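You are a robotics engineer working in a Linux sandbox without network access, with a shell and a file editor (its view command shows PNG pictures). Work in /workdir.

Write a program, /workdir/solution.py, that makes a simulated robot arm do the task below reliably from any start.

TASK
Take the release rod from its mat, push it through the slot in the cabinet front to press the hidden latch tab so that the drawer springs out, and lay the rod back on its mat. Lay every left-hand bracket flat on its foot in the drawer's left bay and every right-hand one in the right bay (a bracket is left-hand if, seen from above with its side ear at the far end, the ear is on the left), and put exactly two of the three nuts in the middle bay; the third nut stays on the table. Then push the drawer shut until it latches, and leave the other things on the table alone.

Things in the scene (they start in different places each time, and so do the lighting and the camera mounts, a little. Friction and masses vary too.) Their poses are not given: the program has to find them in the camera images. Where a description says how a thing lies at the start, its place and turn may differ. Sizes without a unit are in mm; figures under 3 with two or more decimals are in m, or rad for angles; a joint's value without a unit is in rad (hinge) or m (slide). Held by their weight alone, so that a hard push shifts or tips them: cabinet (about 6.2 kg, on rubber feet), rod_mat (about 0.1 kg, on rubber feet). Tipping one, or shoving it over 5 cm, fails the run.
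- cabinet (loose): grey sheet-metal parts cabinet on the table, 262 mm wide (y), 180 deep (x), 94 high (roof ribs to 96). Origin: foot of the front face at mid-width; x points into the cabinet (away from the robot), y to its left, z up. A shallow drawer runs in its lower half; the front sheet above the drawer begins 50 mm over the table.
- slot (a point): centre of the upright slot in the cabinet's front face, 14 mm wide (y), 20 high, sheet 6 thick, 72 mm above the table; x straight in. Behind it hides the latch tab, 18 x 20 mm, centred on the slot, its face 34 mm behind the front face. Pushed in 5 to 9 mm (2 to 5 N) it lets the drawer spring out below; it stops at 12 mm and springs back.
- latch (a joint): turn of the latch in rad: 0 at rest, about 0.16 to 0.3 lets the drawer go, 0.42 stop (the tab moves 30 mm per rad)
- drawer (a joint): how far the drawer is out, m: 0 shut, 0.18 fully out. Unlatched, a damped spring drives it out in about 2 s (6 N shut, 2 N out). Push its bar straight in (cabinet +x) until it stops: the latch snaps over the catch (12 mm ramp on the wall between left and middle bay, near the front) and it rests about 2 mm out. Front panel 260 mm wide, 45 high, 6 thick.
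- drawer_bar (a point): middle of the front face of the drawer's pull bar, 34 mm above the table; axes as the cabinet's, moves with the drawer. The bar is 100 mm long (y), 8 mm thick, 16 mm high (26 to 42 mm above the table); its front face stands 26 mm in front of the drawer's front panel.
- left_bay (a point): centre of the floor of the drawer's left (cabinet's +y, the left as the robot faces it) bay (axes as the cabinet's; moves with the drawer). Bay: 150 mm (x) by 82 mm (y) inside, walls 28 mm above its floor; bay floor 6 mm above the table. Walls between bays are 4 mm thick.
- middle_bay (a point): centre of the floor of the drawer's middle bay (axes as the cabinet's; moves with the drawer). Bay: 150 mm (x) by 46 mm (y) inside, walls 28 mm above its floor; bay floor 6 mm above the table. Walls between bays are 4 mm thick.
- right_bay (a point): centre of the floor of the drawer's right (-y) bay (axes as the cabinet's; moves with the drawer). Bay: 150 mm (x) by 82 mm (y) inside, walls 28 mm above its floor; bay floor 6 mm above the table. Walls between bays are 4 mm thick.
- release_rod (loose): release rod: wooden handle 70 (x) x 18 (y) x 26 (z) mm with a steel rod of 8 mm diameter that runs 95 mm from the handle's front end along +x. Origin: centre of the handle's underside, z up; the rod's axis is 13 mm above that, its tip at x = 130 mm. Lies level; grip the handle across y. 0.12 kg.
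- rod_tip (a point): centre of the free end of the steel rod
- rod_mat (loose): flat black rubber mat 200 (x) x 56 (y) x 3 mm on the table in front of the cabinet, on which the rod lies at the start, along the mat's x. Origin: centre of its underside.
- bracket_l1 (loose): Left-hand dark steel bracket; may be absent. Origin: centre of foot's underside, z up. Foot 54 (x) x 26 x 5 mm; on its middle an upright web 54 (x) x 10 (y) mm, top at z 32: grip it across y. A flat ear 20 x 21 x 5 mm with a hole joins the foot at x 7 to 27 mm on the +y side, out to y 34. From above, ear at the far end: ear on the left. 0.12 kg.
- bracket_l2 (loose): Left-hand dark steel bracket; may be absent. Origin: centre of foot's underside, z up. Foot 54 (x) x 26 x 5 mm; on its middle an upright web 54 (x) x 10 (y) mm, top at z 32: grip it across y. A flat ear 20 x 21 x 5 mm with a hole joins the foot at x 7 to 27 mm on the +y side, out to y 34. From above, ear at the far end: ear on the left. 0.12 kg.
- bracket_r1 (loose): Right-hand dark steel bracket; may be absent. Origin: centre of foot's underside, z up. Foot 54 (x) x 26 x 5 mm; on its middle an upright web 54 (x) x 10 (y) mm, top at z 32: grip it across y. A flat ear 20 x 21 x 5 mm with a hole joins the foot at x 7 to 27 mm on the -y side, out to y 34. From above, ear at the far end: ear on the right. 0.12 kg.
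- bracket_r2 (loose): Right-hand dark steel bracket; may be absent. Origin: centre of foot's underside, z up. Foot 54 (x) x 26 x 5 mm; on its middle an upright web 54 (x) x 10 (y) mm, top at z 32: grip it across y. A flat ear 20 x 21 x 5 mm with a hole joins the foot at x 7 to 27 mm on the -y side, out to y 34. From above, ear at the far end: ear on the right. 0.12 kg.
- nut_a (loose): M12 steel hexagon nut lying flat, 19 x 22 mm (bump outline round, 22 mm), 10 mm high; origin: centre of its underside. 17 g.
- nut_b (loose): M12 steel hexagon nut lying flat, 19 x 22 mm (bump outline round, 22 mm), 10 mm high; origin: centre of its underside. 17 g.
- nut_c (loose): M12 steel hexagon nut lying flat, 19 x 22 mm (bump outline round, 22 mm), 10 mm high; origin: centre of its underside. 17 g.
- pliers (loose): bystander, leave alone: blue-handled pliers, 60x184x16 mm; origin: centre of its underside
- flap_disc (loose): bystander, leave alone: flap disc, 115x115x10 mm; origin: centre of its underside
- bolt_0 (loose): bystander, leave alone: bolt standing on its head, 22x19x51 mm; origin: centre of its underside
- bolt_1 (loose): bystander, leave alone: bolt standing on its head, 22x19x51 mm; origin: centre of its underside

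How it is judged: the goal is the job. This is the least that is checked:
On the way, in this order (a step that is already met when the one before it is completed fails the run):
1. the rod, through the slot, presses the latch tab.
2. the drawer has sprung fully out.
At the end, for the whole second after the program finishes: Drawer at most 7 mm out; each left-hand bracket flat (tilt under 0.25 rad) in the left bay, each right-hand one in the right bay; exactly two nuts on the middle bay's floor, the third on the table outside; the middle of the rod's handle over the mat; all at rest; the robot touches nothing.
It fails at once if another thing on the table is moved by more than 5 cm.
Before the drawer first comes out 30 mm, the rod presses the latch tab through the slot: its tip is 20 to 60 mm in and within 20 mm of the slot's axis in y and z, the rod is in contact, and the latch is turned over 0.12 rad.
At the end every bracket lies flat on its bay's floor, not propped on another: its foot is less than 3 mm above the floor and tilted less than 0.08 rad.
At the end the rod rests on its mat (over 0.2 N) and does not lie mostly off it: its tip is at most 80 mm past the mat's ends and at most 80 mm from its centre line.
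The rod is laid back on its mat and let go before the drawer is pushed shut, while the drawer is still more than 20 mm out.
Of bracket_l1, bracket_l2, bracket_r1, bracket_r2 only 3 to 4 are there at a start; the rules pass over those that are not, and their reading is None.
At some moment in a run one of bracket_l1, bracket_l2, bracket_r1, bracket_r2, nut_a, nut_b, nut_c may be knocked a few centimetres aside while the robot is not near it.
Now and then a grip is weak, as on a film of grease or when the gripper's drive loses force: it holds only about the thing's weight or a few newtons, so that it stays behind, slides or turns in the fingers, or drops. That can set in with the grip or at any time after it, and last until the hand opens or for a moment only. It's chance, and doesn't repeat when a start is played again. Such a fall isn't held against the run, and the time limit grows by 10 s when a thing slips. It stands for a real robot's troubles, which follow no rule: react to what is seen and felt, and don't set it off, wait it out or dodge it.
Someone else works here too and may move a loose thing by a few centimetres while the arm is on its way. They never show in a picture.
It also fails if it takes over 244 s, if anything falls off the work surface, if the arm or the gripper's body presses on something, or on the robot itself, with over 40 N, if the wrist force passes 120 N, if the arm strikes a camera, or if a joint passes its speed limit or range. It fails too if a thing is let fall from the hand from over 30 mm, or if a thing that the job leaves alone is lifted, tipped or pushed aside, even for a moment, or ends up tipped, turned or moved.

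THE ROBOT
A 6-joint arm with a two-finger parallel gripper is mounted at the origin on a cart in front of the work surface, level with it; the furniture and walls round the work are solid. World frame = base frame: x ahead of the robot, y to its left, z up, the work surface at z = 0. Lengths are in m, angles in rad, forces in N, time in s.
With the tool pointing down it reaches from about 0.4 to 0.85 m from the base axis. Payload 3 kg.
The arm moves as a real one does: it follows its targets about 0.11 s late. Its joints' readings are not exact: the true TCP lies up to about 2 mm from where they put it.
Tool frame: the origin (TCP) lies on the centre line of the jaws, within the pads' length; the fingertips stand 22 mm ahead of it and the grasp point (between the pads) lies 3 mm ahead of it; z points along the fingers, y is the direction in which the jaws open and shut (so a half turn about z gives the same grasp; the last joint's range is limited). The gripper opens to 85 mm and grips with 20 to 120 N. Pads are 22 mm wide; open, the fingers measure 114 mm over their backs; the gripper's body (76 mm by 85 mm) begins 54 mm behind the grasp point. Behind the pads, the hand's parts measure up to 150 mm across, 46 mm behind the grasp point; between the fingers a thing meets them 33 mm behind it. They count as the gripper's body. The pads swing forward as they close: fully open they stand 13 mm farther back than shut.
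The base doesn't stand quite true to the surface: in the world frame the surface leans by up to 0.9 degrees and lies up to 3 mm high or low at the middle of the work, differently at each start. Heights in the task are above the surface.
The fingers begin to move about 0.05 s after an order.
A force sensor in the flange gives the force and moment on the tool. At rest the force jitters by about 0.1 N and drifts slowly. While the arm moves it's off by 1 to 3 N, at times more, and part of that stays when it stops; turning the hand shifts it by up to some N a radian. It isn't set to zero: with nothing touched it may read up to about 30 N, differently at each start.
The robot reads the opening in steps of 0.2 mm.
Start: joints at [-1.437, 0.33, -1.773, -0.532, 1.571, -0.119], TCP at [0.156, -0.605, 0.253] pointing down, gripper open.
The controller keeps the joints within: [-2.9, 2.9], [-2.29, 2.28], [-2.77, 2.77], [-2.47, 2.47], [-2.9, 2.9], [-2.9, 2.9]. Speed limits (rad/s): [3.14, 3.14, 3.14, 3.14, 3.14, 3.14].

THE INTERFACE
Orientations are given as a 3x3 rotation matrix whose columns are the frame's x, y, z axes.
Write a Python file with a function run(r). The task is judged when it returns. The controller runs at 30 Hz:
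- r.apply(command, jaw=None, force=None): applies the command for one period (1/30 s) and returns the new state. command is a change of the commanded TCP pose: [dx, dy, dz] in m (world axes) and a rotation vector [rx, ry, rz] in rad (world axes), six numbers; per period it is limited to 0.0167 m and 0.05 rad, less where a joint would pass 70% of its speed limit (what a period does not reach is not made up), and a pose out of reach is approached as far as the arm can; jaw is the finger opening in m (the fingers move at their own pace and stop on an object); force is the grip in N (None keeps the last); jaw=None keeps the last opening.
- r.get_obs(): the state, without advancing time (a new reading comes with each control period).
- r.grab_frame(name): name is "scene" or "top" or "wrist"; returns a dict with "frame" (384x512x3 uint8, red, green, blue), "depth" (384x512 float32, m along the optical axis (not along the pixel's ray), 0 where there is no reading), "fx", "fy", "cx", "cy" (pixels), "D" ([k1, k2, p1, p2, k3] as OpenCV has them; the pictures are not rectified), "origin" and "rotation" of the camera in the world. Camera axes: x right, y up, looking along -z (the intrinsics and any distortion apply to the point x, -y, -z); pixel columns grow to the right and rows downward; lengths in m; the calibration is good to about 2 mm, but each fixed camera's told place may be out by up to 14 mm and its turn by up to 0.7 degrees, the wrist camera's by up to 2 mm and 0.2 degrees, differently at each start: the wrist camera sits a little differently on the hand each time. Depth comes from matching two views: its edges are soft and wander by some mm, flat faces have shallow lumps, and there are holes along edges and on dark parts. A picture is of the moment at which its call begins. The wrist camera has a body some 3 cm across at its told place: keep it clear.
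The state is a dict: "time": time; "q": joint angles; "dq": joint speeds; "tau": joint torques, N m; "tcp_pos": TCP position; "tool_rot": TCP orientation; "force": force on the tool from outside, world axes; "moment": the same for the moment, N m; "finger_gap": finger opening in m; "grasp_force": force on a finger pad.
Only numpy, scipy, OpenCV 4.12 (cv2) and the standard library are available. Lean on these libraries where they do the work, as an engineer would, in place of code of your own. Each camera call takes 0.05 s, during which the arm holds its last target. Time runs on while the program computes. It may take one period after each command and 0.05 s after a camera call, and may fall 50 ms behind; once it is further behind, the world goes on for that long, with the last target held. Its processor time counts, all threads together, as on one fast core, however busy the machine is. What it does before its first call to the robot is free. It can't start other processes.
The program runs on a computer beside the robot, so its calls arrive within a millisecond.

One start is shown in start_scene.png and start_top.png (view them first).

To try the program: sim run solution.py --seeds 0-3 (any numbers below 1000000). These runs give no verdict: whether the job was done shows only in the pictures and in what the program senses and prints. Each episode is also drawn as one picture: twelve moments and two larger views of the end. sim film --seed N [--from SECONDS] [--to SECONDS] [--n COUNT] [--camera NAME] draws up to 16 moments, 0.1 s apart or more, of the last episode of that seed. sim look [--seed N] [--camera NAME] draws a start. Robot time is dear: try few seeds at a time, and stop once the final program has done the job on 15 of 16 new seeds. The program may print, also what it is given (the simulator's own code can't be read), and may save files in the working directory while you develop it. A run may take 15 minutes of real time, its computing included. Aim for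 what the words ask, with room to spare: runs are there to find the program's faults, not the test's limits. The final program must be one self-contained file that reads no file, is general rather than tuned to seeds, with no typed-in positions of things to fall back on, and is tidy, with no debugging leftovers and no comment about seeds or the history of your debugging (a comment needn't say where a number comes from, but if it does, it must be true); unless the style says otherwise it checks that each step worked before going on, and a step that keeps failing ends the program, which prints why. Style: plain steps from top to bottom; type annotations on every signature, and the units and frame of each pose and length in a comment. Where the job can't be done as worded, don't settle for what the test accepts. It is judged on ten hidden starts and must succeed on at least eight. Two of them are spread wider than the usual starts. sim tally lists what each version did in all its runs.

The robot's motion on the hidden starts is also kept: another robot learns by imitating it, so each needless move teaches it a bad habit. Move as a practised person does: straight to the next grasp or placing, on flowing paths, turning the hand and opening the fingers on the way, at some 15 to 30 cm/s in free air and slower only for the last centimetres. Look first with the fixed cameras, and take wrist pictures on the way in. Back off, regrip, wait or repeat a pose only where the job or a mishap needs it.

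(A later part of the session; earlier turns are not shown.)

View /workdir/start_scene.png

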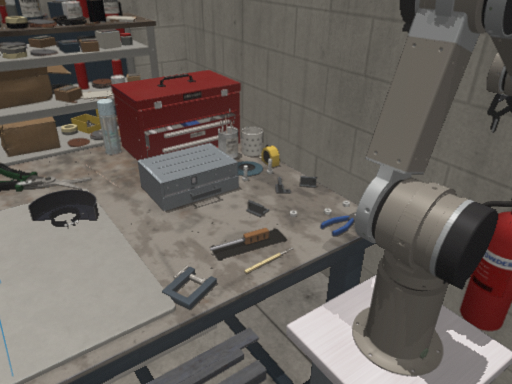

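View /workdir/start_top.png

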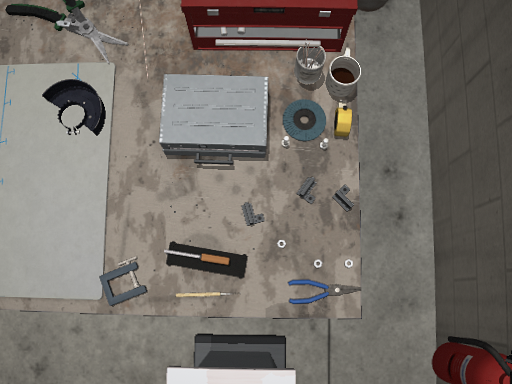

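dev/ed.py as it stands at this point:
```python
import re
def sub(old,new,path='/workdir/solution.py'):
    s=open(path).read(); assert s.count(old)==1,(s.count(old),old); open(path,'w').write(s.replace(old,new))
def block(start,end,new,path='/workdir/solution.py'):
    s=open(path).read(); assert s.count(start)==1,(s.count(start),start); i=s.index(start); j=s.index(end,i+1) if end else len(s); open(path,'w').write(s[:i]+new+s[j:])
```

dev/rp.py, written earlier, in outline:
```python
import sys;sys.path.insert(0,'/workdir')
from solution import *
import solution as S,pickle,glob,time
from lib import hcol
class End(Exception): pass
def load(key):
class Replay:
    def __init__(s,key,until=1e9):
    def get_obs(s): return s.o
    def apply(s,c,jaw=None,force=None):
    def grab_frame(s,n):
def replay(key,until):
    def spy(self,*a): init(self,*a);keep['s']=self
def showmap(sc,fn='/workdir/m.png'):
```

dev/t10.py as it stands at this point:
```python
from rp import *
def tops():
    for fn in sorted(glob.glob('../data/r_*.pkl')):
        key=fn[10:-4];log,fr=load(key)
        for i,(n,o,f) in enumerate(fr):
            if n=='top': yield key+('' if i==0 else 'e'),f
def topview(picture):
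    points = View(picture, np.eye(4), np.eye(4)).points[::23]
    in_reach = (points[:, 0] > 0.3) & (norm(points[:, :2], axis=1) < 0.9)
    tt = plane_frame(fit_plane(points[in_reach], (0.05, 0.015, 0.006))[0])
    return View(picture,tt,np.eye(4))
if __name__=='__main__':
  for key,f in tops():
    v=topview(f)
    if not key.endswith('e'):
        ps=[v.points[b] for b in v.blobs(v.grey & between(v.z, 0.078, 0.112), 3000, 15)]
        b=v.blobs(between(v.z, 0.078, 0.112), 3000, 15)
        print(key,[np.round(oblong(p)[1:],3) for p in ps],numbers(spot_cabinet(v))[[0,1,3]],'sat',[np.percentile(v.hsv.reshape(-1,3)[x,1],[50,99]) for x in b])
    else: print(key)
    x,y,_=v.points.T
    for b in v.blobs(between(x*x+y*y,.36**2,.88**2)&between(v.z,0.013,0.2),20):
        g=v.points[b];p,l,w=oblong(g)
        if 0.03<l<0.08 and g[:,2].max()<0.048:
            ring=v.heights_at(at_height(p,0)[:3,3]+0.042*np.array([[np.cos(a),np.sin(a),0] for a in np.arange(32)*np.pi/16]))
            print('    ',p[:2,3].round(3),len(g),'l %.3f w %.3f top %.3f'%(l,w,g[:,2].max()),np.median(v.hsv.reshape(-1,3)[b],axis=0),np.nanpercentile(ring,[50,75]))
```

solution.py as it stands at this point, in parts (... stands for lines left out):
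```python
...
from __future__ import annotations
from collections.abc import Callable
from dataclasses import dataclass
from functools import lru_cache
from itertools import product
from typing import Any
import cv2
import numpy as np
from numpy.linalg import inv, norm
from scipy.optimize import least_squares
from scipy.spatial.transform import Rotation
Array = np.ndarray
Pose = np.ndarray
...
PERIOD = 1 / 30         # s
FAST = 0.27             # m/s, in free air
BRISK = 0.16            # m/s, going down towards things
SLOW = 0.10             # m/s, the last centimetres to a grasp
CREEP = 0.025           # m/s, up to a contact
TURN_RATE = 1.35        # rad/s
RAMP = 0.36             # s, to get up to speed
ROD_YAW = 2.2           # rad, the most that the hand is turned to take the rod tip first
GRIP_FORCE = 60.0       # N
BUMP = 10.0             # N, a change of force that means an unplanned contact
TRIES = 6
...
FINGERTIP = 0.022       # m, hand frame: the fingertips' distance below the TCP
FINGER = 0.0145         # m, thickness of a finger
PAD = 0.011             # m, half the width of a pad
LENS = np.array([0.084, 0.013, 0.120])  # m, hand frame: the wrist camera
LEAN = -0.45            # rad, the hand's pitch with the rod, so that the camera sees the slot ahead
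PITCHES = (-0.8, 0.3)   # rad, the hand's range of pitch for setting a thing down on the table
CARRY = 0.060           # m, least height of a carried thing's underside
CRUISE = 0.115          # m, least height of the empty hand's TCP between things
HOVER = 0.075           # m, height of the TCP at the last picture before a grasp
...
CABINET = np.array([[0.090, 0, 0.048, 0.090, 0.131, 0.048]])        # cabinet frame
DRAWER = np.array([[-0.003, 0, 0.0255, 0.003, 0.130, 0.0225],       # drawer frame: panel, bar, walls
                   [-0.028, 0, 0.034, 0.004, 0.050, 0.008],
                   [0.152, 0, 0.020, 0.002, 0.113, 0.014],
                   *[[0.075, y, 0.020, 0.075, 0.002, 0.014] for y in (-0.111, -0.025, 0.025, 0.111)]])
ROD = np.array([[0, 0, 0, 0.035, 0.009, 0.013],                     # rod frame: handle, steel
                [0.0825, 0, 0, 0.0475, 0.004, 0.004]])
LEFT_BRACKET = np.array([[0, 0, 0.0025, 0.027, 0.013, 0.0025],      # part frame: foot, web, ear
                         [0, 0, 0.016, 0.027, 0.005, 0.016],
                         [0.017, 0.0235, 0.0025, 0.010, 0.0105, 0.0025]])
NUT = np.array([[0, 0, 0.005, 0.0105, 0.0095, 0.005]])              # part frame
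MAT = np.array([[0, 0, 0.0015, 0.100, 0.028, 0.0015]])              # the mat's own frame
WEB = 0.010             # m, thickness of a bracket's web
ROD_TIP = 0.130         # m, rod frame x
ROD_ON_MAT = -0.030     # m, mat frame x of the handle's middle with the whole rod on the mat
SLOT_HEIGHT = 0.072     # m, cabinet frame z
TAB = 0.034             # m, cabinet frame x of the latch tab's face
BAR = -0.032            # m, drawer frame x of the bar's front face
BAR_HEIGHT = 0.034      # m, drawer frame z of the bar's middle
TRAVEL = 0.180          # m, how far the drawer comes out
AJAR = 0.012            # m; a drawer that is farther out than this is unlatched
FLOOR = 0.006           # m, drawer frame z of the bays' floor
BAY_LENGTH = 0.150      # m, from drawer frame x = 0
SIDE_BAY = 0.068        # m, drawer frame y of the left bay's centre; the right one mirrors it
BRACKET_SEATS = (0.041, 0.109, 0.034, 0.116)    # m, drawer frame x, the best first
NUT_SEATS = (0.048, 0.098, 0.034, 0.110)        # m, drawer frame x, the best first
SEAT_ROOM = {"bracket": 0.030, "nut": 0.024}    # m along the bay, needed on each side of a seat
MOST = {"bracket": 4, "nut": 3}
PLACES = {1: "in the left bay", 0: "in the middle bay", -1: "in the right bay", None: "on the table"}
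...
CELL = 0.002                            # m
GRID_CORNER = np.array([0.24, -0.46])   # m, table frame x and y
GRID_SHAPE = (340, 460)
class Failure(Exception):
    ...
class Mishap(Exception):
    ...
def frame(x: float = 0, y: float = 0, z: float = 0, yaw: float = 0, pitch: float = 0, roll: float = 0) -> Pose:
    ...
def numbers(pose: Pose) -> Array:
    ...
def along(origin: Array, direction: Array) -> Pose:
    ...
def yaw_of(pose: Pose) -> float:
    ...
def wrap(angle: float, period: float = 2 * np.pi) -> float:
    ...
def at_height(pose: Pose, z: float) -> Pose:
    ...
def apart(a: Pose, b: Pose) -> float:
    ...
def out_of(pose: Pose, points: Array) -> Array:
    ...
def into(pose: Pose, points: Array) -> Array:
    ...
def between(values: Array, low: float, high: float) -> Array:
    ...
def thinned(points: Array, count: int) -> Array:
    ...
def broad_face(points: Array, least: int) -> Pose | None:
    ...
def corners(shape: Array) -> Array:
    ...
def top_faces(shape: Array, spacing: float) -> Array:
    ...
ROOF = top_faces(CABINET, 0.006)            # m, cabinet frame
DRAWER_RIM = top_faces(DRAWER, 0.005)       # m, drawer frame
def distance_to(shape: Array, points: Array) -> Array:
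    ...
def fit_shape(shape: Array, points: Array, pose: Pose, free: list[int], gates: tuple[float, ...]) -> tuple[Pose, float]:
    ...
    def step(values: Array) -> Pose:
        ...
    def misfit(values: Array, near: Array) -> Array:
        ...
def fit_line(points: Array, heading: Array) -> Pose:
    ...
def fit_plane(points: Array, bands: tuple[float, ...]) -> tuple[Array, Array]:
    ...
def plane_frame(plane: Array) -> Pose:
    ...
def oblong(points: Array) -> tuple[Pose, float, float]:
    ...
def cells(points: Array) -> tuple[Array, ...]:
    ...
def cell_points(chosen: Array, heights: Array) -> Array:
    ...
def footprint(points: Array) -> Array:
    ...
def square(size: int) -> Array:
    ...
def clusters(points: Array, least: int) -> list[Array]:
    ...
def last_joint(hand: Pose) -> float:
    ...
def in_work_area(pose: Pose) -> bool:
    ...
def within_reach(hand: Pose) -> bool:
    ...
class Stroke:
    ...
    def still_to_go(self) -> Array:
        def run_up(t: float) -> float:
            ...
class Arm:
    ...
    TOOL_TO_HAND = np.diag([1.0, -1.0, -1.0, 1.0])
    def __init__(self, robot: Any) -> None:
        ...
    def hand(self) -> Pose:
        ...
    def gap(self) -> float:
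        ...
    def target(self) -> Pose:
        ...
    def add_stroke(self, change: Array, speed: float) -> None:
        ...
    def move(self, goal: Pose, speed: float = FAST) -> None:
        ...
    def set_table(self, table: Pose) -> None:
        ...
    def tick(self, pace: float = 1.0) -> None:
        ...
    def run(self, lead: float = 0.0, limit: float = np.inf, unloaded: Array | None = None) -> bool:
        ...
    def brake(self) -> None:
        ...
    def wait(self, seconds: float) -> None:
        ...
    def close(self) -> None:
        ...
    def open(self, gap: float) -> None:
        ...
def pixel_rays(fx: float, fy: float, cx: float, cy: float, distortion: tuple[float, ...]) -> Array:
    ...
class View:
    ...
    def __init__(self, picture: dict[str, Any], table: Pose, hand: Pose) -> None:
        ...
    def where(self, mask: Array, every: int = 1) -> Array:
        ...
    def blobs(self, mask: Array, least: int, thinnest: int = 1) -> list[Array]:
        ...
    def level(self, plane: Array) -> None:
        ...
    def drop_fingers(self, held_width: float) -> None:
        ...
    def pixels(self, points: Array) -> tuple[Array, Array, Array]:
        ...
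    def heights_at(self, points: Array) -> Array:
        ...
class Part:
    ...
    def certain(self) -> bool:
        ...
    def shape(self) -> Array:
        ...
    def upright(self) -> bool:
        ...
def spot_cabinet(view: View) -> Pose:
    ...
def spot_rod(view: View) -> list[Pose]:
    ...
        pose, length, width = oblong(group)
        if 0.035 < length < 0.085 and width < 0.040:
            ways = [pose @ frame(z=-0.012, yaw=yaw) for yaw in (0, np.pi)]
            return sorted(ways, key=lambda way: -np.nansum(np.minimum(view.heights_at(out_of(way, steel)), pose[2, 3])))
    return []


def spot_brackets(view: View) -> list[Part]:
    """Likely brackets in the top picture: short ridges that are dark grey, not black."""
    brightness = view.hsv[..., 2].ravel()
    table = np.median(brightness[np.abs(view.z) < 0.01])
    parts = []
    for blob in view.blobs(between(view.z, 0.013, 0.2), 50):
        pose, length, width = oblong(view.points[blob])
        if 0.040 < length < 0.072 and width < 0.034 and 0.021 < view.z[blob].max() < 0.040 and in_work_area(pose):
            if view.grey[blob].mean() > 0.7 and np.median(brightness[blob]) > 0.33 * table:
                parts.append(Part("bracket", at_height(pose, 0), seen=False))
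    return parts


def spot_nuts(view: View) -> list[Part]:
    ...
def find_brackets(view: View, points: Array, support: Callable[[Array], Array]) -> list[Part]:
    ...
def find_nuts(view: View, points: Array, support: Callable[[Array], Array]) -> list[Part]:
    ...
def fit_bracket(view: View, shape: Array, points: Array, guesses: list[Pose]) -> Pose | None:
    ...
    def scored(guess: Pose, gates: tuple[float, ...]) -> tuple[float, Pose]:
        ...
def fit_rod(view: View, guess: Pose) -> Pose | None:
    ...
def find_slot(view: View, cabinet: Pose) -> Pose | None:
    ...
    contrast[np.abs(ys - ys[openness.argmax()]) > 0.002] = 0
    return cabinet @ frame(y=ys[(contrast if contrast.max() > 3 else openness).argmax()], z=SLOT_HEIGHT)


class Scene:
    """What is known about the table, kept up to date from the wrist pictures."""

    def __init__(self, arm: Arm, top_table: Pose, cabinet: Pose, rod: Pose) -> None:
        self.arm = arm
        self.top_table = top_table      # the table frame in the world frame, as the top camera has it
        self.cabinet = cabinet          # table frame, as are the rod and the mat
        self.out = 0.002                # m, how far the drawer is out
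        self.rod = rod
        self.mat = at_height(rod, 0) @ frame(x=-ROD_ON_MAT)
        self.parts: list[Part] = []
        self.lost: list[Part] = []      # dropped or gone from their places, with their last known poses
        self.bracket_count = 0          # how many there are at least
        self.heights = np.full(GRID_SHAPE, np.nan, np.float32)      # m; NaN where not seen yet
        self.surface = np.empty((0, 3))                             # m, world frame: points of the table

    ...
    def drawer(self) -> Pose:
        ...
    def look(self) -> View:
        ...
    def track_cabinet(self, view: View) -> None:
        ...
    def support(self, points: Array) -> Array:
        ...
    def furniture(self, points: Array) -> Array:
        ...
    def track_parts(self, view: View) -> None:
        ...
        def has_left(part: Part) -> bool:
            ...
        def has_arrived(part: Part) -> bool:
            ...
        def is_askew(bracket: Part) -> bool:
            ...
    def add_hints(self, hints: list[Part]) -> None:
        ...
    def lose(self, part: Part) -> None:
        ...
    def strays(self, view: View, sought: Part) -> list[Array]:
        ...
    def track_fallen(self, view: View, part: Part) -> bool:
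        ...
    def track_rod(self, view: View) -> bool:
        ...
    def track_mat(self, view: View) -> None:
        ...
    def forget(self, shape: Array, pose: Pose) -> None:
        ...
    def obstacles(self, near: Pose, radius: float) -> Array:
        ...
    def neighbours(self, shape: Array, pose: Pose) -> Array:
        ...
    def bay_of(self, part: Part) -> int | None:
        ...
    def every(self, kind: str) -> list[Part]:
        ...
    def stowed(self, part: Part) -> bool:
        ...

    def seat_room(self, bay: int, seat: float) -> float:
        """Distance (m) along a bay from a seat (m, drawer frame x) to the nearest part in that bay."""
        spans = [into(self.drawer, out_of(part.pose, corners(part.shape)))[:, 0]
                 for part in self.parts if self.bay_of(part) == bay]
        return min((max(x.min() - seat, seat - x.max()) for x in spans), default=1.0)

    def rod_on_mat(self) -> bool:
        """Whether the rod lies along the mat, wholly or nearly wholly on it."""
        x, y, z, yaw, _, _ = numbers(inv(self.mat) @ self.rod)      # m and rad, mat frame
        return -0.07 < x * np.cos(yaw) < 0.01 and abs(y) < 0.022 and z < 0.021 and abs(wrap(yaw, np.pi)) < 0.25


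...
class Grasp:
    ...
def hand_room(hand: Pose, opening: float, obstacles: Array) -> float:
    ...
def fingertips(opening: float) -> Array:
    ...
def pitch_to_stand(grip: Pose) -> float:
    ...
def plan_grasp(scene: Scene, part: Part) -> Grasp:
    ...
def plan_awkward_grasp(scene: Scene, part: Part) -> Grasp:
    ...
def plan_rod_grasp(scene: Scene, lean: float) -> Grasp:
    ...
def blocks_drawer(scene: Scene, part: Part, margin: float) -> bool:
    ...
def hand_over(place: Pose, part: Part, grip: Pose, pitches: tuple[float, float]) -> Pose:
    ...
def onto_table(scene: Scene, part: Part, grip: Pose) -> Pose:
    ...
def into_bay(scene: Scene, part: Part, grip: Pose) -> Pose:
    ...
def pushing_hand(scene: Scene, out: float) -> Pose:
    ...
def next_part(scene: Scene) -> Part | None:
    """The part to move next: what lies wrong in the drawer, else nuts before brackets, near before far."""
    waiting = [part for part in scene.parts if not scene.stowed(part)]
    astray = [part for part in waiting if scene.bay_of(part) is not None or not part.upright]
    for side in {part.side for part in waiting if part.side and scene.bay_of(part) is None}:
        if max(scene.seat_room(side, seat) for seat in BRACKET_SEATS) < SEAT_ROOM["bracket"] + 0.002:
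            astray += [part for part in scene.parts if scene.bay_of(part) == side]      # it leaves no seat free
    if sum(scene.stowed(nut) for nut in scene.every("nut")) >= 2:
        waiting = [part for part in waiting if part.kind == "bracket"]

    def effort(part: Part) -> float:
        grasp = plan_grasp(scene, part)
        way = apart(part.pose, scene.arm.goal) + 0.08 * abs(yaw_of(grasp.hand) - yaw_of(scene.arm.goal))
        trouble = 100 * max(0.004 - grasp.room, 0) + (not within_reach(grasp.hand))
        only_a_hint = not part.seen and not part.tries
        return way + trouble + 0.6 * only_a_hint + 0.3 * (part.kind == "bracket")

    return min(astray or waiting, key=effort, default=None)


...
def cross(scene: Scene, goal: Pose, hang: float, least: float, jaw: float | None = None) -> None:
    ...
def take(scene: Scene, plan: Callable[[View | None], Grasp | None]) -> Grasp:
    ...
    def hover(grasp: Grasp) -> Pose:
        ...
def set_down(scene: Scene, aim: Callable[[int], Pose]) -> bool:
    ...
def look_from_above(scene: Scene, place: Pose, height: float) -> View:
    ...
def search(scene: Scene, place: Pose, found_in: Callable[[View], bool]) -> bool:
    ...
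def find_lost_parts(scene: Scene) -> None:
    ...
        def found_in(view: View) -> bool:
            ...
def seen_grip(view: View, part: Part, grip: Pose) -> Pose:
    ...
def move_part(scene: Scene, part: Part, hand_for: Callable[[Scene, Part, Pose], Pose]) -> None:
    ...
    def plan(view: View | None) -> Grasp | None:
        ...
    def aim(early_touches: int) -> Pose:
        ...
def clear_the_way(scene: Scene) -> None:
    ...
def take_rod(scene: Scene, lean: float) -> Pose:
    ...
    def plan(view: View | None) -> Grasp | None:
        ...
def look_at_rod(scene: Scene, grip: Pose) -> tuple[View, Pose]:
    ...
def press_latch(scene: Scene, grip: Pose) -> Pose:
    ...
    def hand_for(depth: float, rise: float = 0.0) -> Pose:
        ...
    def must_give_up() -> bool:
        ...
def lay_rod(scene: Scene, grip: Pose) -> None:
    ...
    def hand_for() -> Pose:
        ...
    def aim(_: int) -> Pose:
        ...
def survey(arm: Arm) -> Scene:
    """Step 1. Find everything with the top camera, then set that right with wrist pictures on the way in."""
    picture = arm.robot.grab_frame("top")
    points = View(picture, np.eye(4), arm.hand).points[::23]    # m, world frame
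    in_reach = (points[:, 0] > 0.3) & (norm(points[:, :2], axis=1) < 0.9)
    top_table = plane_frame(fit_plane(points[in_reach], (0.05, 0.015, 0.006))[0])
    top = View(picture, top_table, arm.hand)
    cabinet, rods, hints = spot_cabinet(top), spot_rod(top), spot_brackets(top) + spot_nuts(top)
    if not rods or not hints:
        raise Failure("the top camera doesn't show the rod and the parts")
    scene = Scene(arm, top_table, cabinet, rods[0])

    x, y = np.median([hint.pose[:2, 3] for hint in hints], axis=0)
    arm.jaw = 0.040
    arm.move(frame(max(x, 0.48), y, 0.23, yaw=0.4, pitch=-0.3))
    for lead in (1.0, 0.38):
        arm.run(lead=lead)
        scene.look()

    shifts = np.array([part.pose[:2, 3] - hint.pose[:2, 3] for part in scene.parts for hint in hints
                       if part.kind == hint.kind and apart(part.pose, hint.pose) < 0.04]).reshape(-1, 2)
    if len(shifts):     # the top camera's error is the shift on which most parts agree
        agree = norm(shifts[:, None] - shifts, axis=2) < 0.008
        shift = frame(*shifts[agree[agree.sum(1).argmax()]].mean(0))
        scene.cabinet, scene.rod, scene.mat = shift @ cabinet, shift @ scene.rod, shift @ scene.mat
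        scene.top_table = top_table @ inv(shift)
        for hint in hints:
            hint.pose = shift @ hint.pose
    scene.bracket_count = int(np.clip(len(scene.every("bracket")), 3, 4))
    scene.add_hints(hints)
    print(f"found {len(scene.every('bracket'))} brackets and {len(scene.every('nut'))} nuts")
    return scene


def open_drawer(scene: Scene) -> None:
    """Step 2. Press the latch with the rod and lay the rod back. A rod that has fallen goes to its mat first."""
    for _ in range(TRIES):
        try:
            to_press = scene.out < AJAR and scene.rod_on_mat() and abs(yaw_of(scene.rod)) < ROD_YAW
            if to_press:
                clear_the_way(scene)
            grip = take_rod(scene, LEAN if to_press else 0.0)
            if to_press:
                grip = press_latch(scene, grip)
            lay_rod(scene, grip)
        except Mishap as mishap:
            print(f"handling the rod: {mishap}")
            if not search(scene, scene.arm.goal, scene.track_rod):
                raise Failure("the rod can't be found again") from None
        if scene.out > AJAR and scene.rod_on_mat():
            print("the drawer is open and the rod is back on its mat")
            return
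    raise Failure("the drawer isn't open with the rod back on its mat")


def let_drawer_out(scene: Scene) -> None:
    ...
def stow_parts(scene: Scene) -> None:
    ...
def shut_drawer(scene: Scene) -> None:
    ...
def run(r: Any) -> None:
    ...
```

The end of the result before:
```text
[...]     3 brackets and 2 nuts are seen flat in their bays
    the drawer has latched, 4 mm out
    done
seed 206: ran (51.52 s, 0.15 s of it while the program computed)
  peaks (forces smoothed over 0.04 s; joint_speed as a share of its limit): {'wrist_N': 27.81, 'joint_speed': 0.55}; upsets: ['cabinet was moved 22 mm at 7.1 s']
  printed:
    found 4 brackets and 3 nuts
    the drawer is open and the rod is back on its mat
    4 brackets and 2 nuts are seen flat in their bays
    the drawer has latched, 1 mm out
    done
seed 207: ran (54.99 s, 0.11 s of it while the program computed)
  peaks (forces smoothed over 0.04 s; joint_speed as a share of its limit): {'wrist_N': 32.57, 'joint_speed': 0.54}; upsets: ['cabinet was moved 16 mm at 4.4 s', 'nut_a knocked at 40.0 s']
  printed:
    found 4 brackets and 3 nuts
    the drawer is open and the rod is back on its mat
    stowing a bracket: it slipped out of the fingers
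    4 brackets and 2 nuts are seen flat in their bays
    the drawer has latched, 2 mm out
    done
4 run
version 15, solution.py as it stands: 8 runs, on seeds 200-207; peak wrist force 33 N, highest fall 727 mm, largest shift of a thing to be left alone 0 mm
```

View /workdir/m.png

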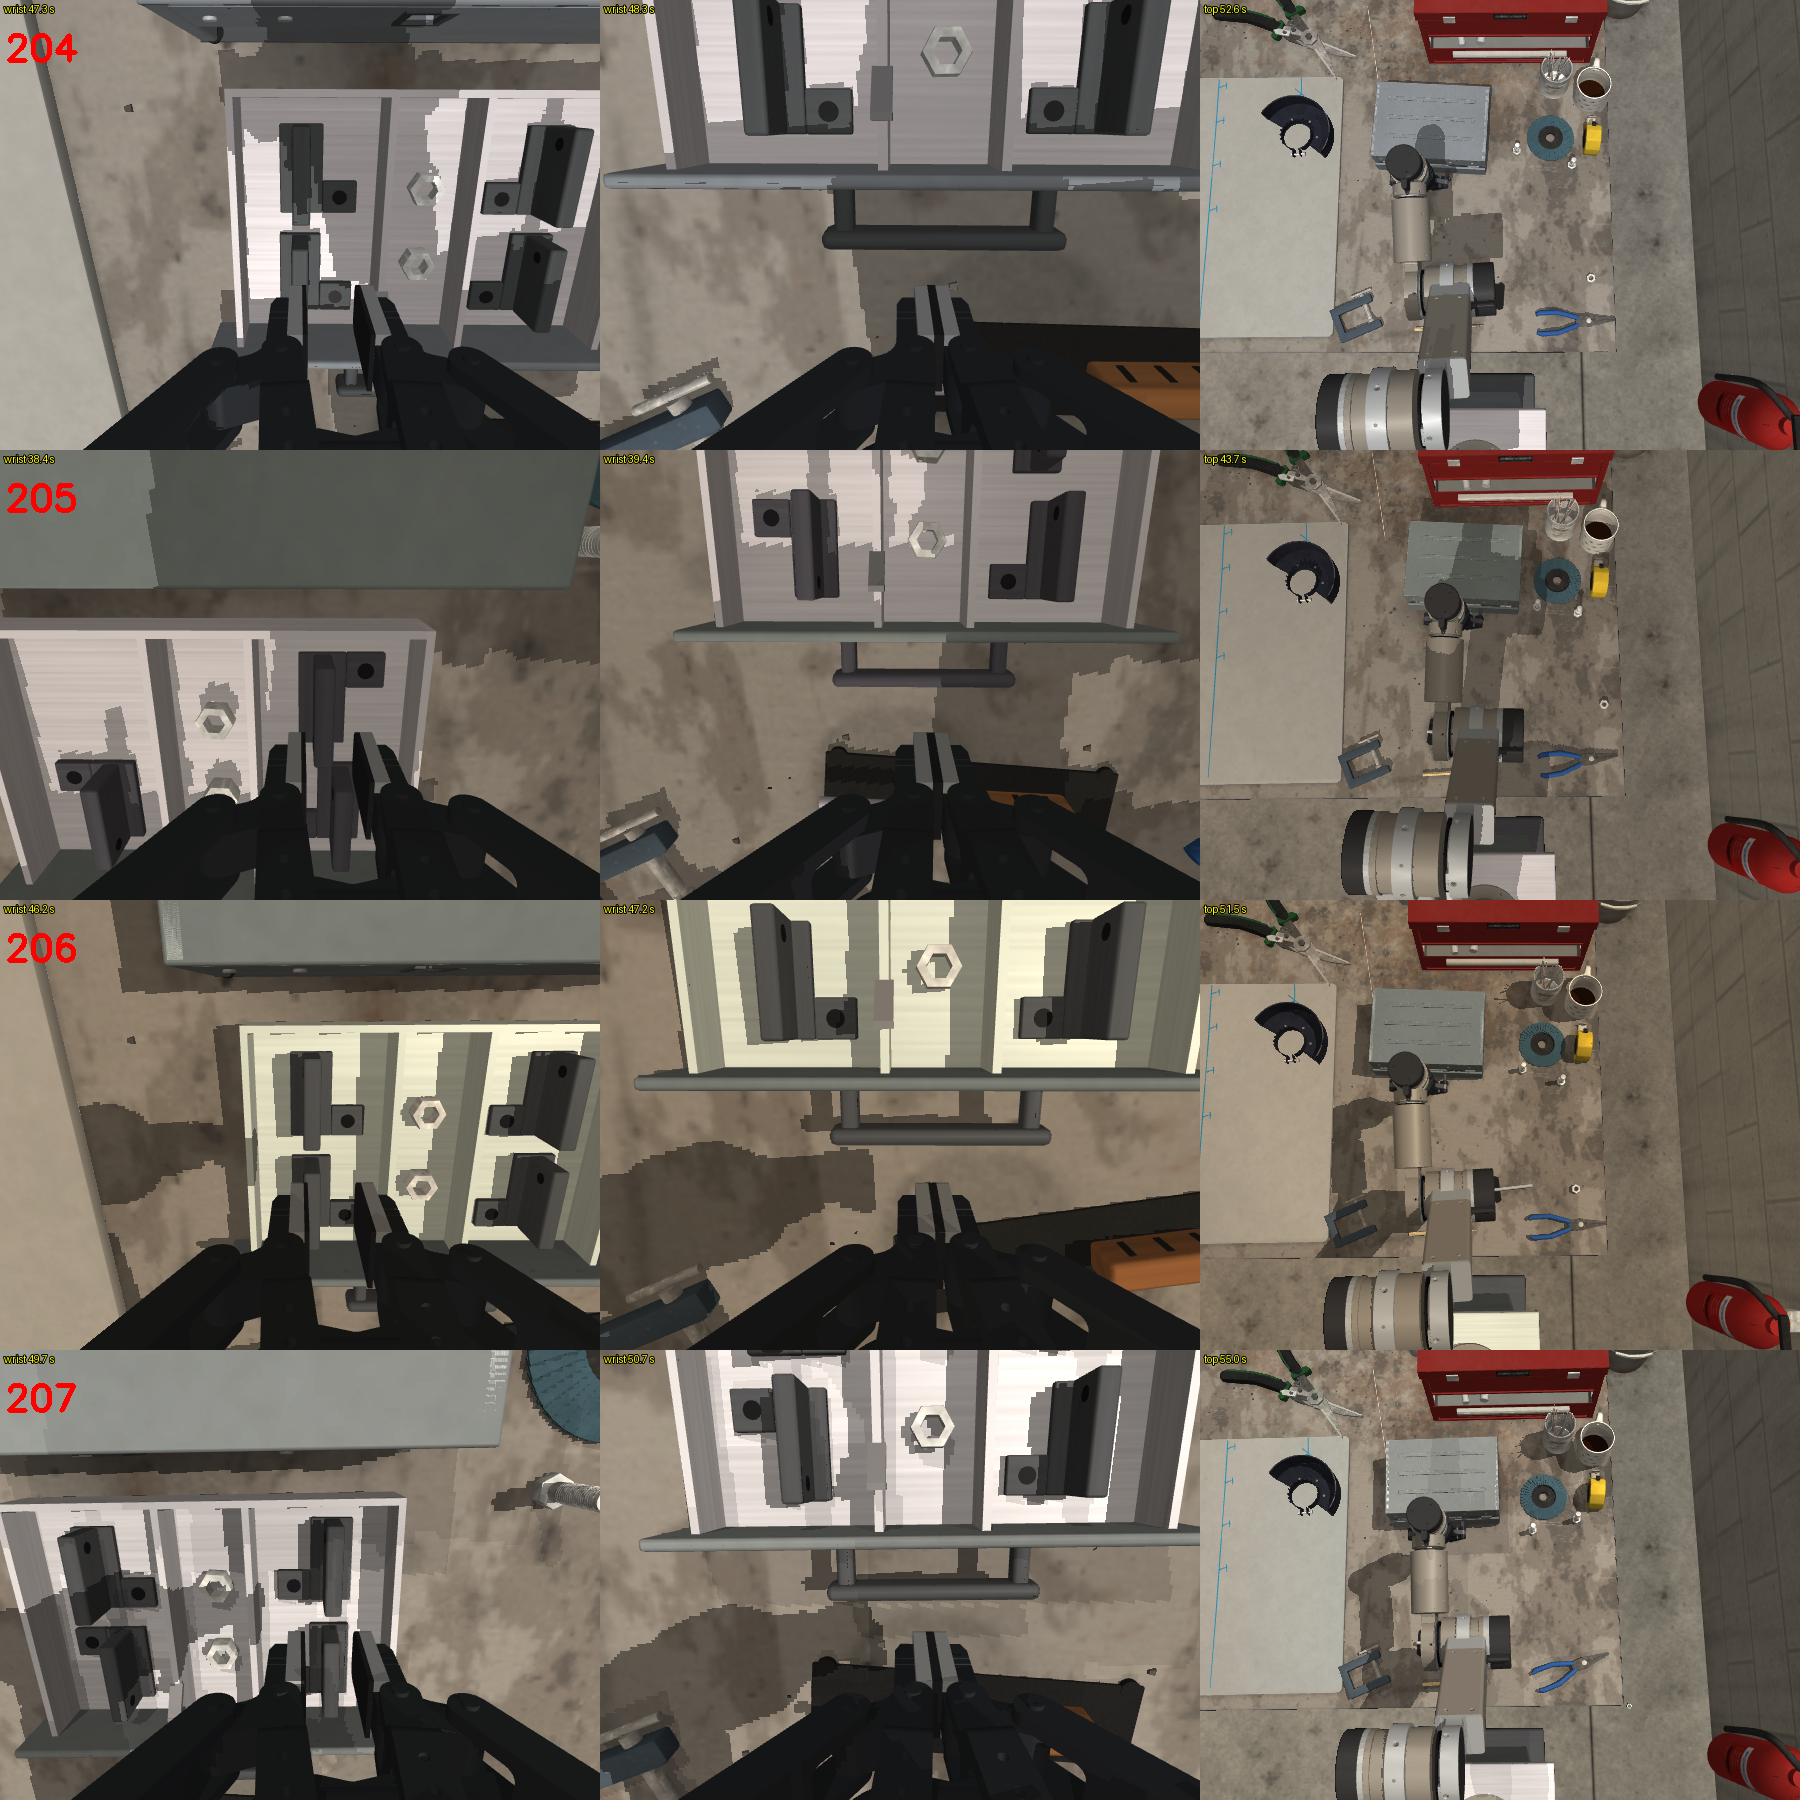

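```bash
cd /workdir && python3 - <<'E'
import subprocess,cv2,numpy as np
def film(seed,t0,t1,n,cam):
    out=subprocess.run(f'sim film --seed {seed} --from {t0} --to {t1} --n {n} --camera {cam}',shell=True,capture_output=True,text=True).stdout
    return cv2.imread(out.split('picture:')[1].split()[0])
cv2.imwrite('m.png',np.vstack([film(206,0,14.5,2,'top'),film(206,3.3,13,12,'wrist'),film(207,0,39.5,2,'top')]))
E
```

View /workdir/m.png

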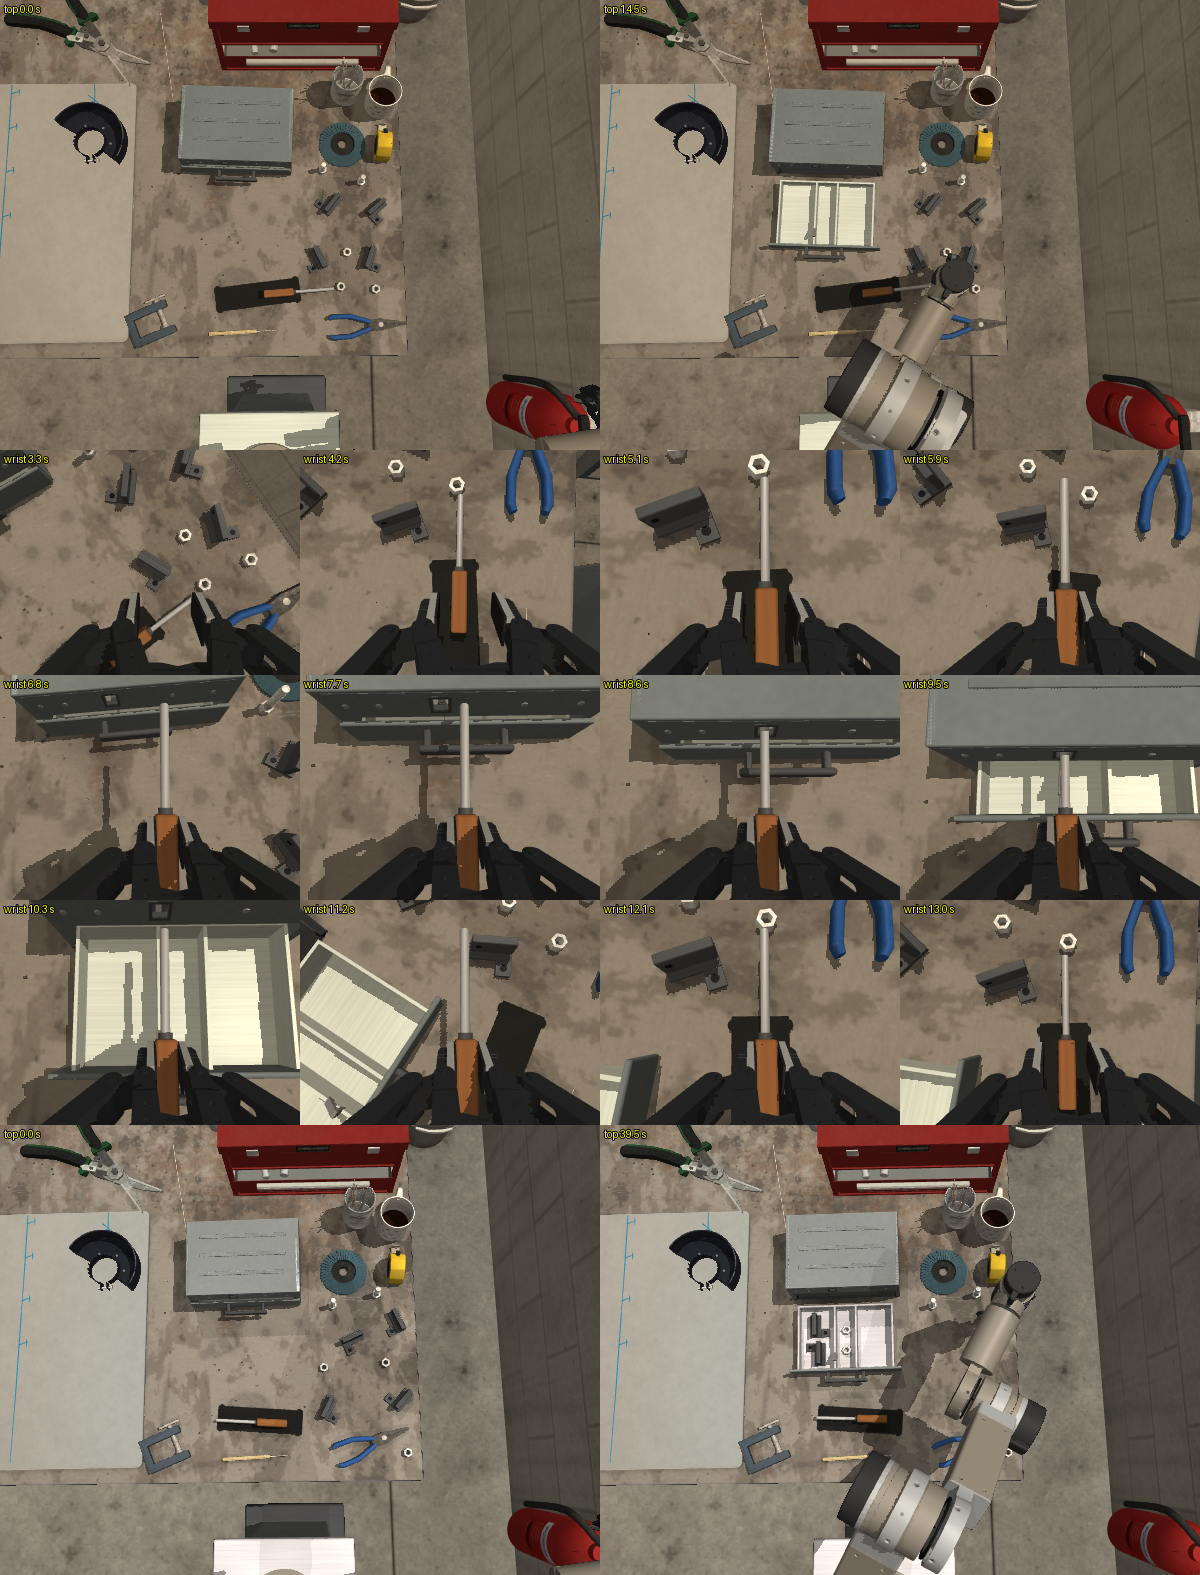

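```bash
cd /workdir/dev && cat > e19.py <<'E'
from ed import *
sub('''def spot_brackets(''','''def spot_mat(view: View, rod: Pose) -> Pose:
    """The mat under the rod in the top picture: where its outline is darkest inside and lightest outside."""
    sides = [(x, y) for x in np.linspace(-0.9, 0.9, 7) for y in (-1, 1)]
    ends = [(x, y) for x in (-1, 1) for y in (-0.7, -0.4, 0.4, 0.7)]
    outlines = np.array([np.c_[np.array(sides + ends) * (MAT[0, 3:5] + margin), np.zeros(len(sides + ends))]
                         for margin in (-0.006, 0.006)])        # m, mat frame: just inside, just outside
    light = np.log(view.hsv[..., 2].ravel() + 10.0)
    mat = at_height(rod, 0)
    for x, y, yaw in ((0.008, 0.005, 0.05), (0.001, 0.002, 0.015)):     # m and rad: coarse steps, then fine ones
        tries = [mat @ frame(i * x, j * y, 0, k * yaw) for i in range(-9, 10) for j in range(-2, 3) for k in range(-2, 3)]
        pixels = view.pixels(np.concatenate([out_of(pose, outlines) for pose in tries]).reshape(-1, 3))[0]
        inside, outside = light[pixels].reshape(len(tries), 2, -1).mean(2).T
        mat = tries[np.argmax(outside - inside)]
    return mat


def spot_void(view: View) -> Array:
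    """Points (m) at the table's height beyond its edge, through which the top camera sees the floor."""
    camera, below = view.camera[:3, 3], view.where(view.z < -0.1, 11)
    return camera + (below - camera) * camera[2] / (camera[2] - below[:, 2:])


def spot_brackets(''')
sub("cabinet: Pose, rod: Pose) -> None:","cabinet: Pose, rod: Pose, mat: Pose) -> None:")
sub("        self.mat = at_height(rod, 0) @ frame(x=-ROD_ON_MAT)\n","        self.mat = mat                  # its x points the way of the rod at the start\n        self.void = np.empty((0, 3))    # m, points beyond the table's edge\n")
sub("scene = Scene(arm, top_table, cabinet, rods[0])\n","scene = Scene(arm, top_table, cabinet, rods[0], spot_mat(top, rods[0]))\n    scene.void = spot_void(top)\n")
sub("        scene.top_table = top_table @ inv(shift)\n","        scene.top_table, scene.void = top_table @ inv(shift), out_of(shift, scene.void)\n")
block("    def rod_on_mat","# ------",'''    def rod_on_mat(self, overhang: float) -> bool:
        """Whether the rod lies along the mat, its handle on it and its tip at most `overhang` (m) past the end."""
        x, y, z, yaw, _, _ = numbers(inv(self.mat) @ self.rod)      # m and rad, mat frame
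        aligned = abs(y) < 0.022 and z < 0.021 and abs(wrap(yaw, np.pi)) < 0.25
        return aligned and -0.07 < x * np.cos(yaw) < ROD_ON_MAT + overhang


''')
sub("scene.rod_on_mat() and abs(yaw","scene.rod_on_mat(0.11) and abs(yaw")
sub("scene.out > AJAR and scene.rod_on_mat():","scene.out > AJAR and scene.rod_on_mat(0.03):")
sub('''        return way + trouble + 0.6 * only_a_hint + 0.3 * (part.kind == "bracket")
''','''        to_edge = norm(scene.void[:, :2] - part.pose[:2, 3], axis=1).min(initial=0.10)      # m, up to 0.1
        return way + trouble + 5 * to_edge + 1.2 * only_a_hint + 0.6 * (part.kind == "bracket")
''')
sub('''    """The part to move next: what lies wrong in the drawer, else nuts before brackets, near before far."""
''','''    """The part to move next: what lies wrong in the drawer, else nuts before brackets.

    Those near the table's edge go first, so that the spare nut is one that lies safely; then near before far.
    """
''')
E
python3 e19.py; awk 'length>120 {print NR": "$0}' ../solution.py; python3 - <<'E'
from rp import *
from t10 import *
ims=[]
for key,f in tops():
    if key.endswith('e'): continue
    v=topview(f);rod=spot_rod(v)[0];t=time.process_time();m=spot_mat(v,rod);t=time.process_time()-t;void=spot_void(v)
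    print(key,numbers(inv(m)@rod)[[0,1,3]],round(t,3),[round(float(norm(void[:,:2]-p.pose[:2,3],axis=1).min()),3) for p in spot_nuts(v)])
    im=cv2.resize(f['frame'][...,::-1],None,fx=3,fy=3);p=v.pixels(out_of(m,np.array([[-.1,-.028,0],[.1,-.028,0],[.1,.028,0],[-.1,.028,0]])))[0]
    uv=np.c_[p%512,p//512]*3+1;cv2.polylines(im,[uv.astype(np.int32)],True,(0,255,0));q=v.pixels(void)[0];im[q//512*3,q%512*3]=(0,0,255)
    c=uv.mean(0).astype(int);ims.append(im[c[1]-100:c[1]+200,c[0]-160:c[0]+490])
while len(ims)%3: ims.append(ims[0]*0)
cv2.imwrite('../m.png',np.vstack([np.hstack(ims[i:i+3]) for i in range(0,len(ims),3)]))
E
```

View /workdir/m.png

```text
575:         tries = [mat @ frame(i * x, j * y, 0, k * yaw) for i in range(-9, 10) for j in range(-2, 3) for k in range(-2, 3)]
06258s [-0.0467  0.0074 -0.05  ] 0.054 [0.158, 0.089, 0.162]
37442 [-0.0397  0.005  -0.05  ] 0.04 [0.161, 0.238, 0.145]
52593 [-0.023 -0.002  0.   ] 0.029 [0.133, 0.189, 0.052]
57139 [-0.0402 -0.003  -0.05  ] 0.03 [0.232, 0.052, 0.16]
61768 [-0.0432  0.0045 -0.115 ] 0.03 [0.475, 0.102, 0.128]
63844 [-0.0288 -0.0033  0.02  ] 0.03 [0.174, 0.128, 0.041]
64015 [-0.0297 -0.0066  0.05  ] 0.024 [0.169, 0.131]
69027 [-0.0259  0.0038 -0.03  ] 0.03 [0.126, 0.067, 0.09]
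69245 [-0.0512  0.0009 -0.08  ] 0.031 [0.195, 0.058, 0.055]
76879 [-0.039  0.007 -0.   ] 0.029 [0.122, 0.051, 0.137]
88522 [-0.019  0.005  0.   ] 0.03 [0.113, 0.177, 0.074]
90707 [-0.0399  0.0006 -0.065 ] 0.03 [0.133, 0.11, 0.063]
92210s [-0.021   0.0006 -0.03  ] 0.03 [0.109, 0.124, 0.215]
94103s [-0.0257 -0.0026  0.05  ] 0.03 [0.103, 0.135, 0.252]
99244 [-0.022  -0.0032  0.05  ] 0.031 [0.136, 0.05, 0.235]
99519 [-0.0294  0.0095 -0.08  ] 0.03 [0.152, 0.155, 0.127]
```

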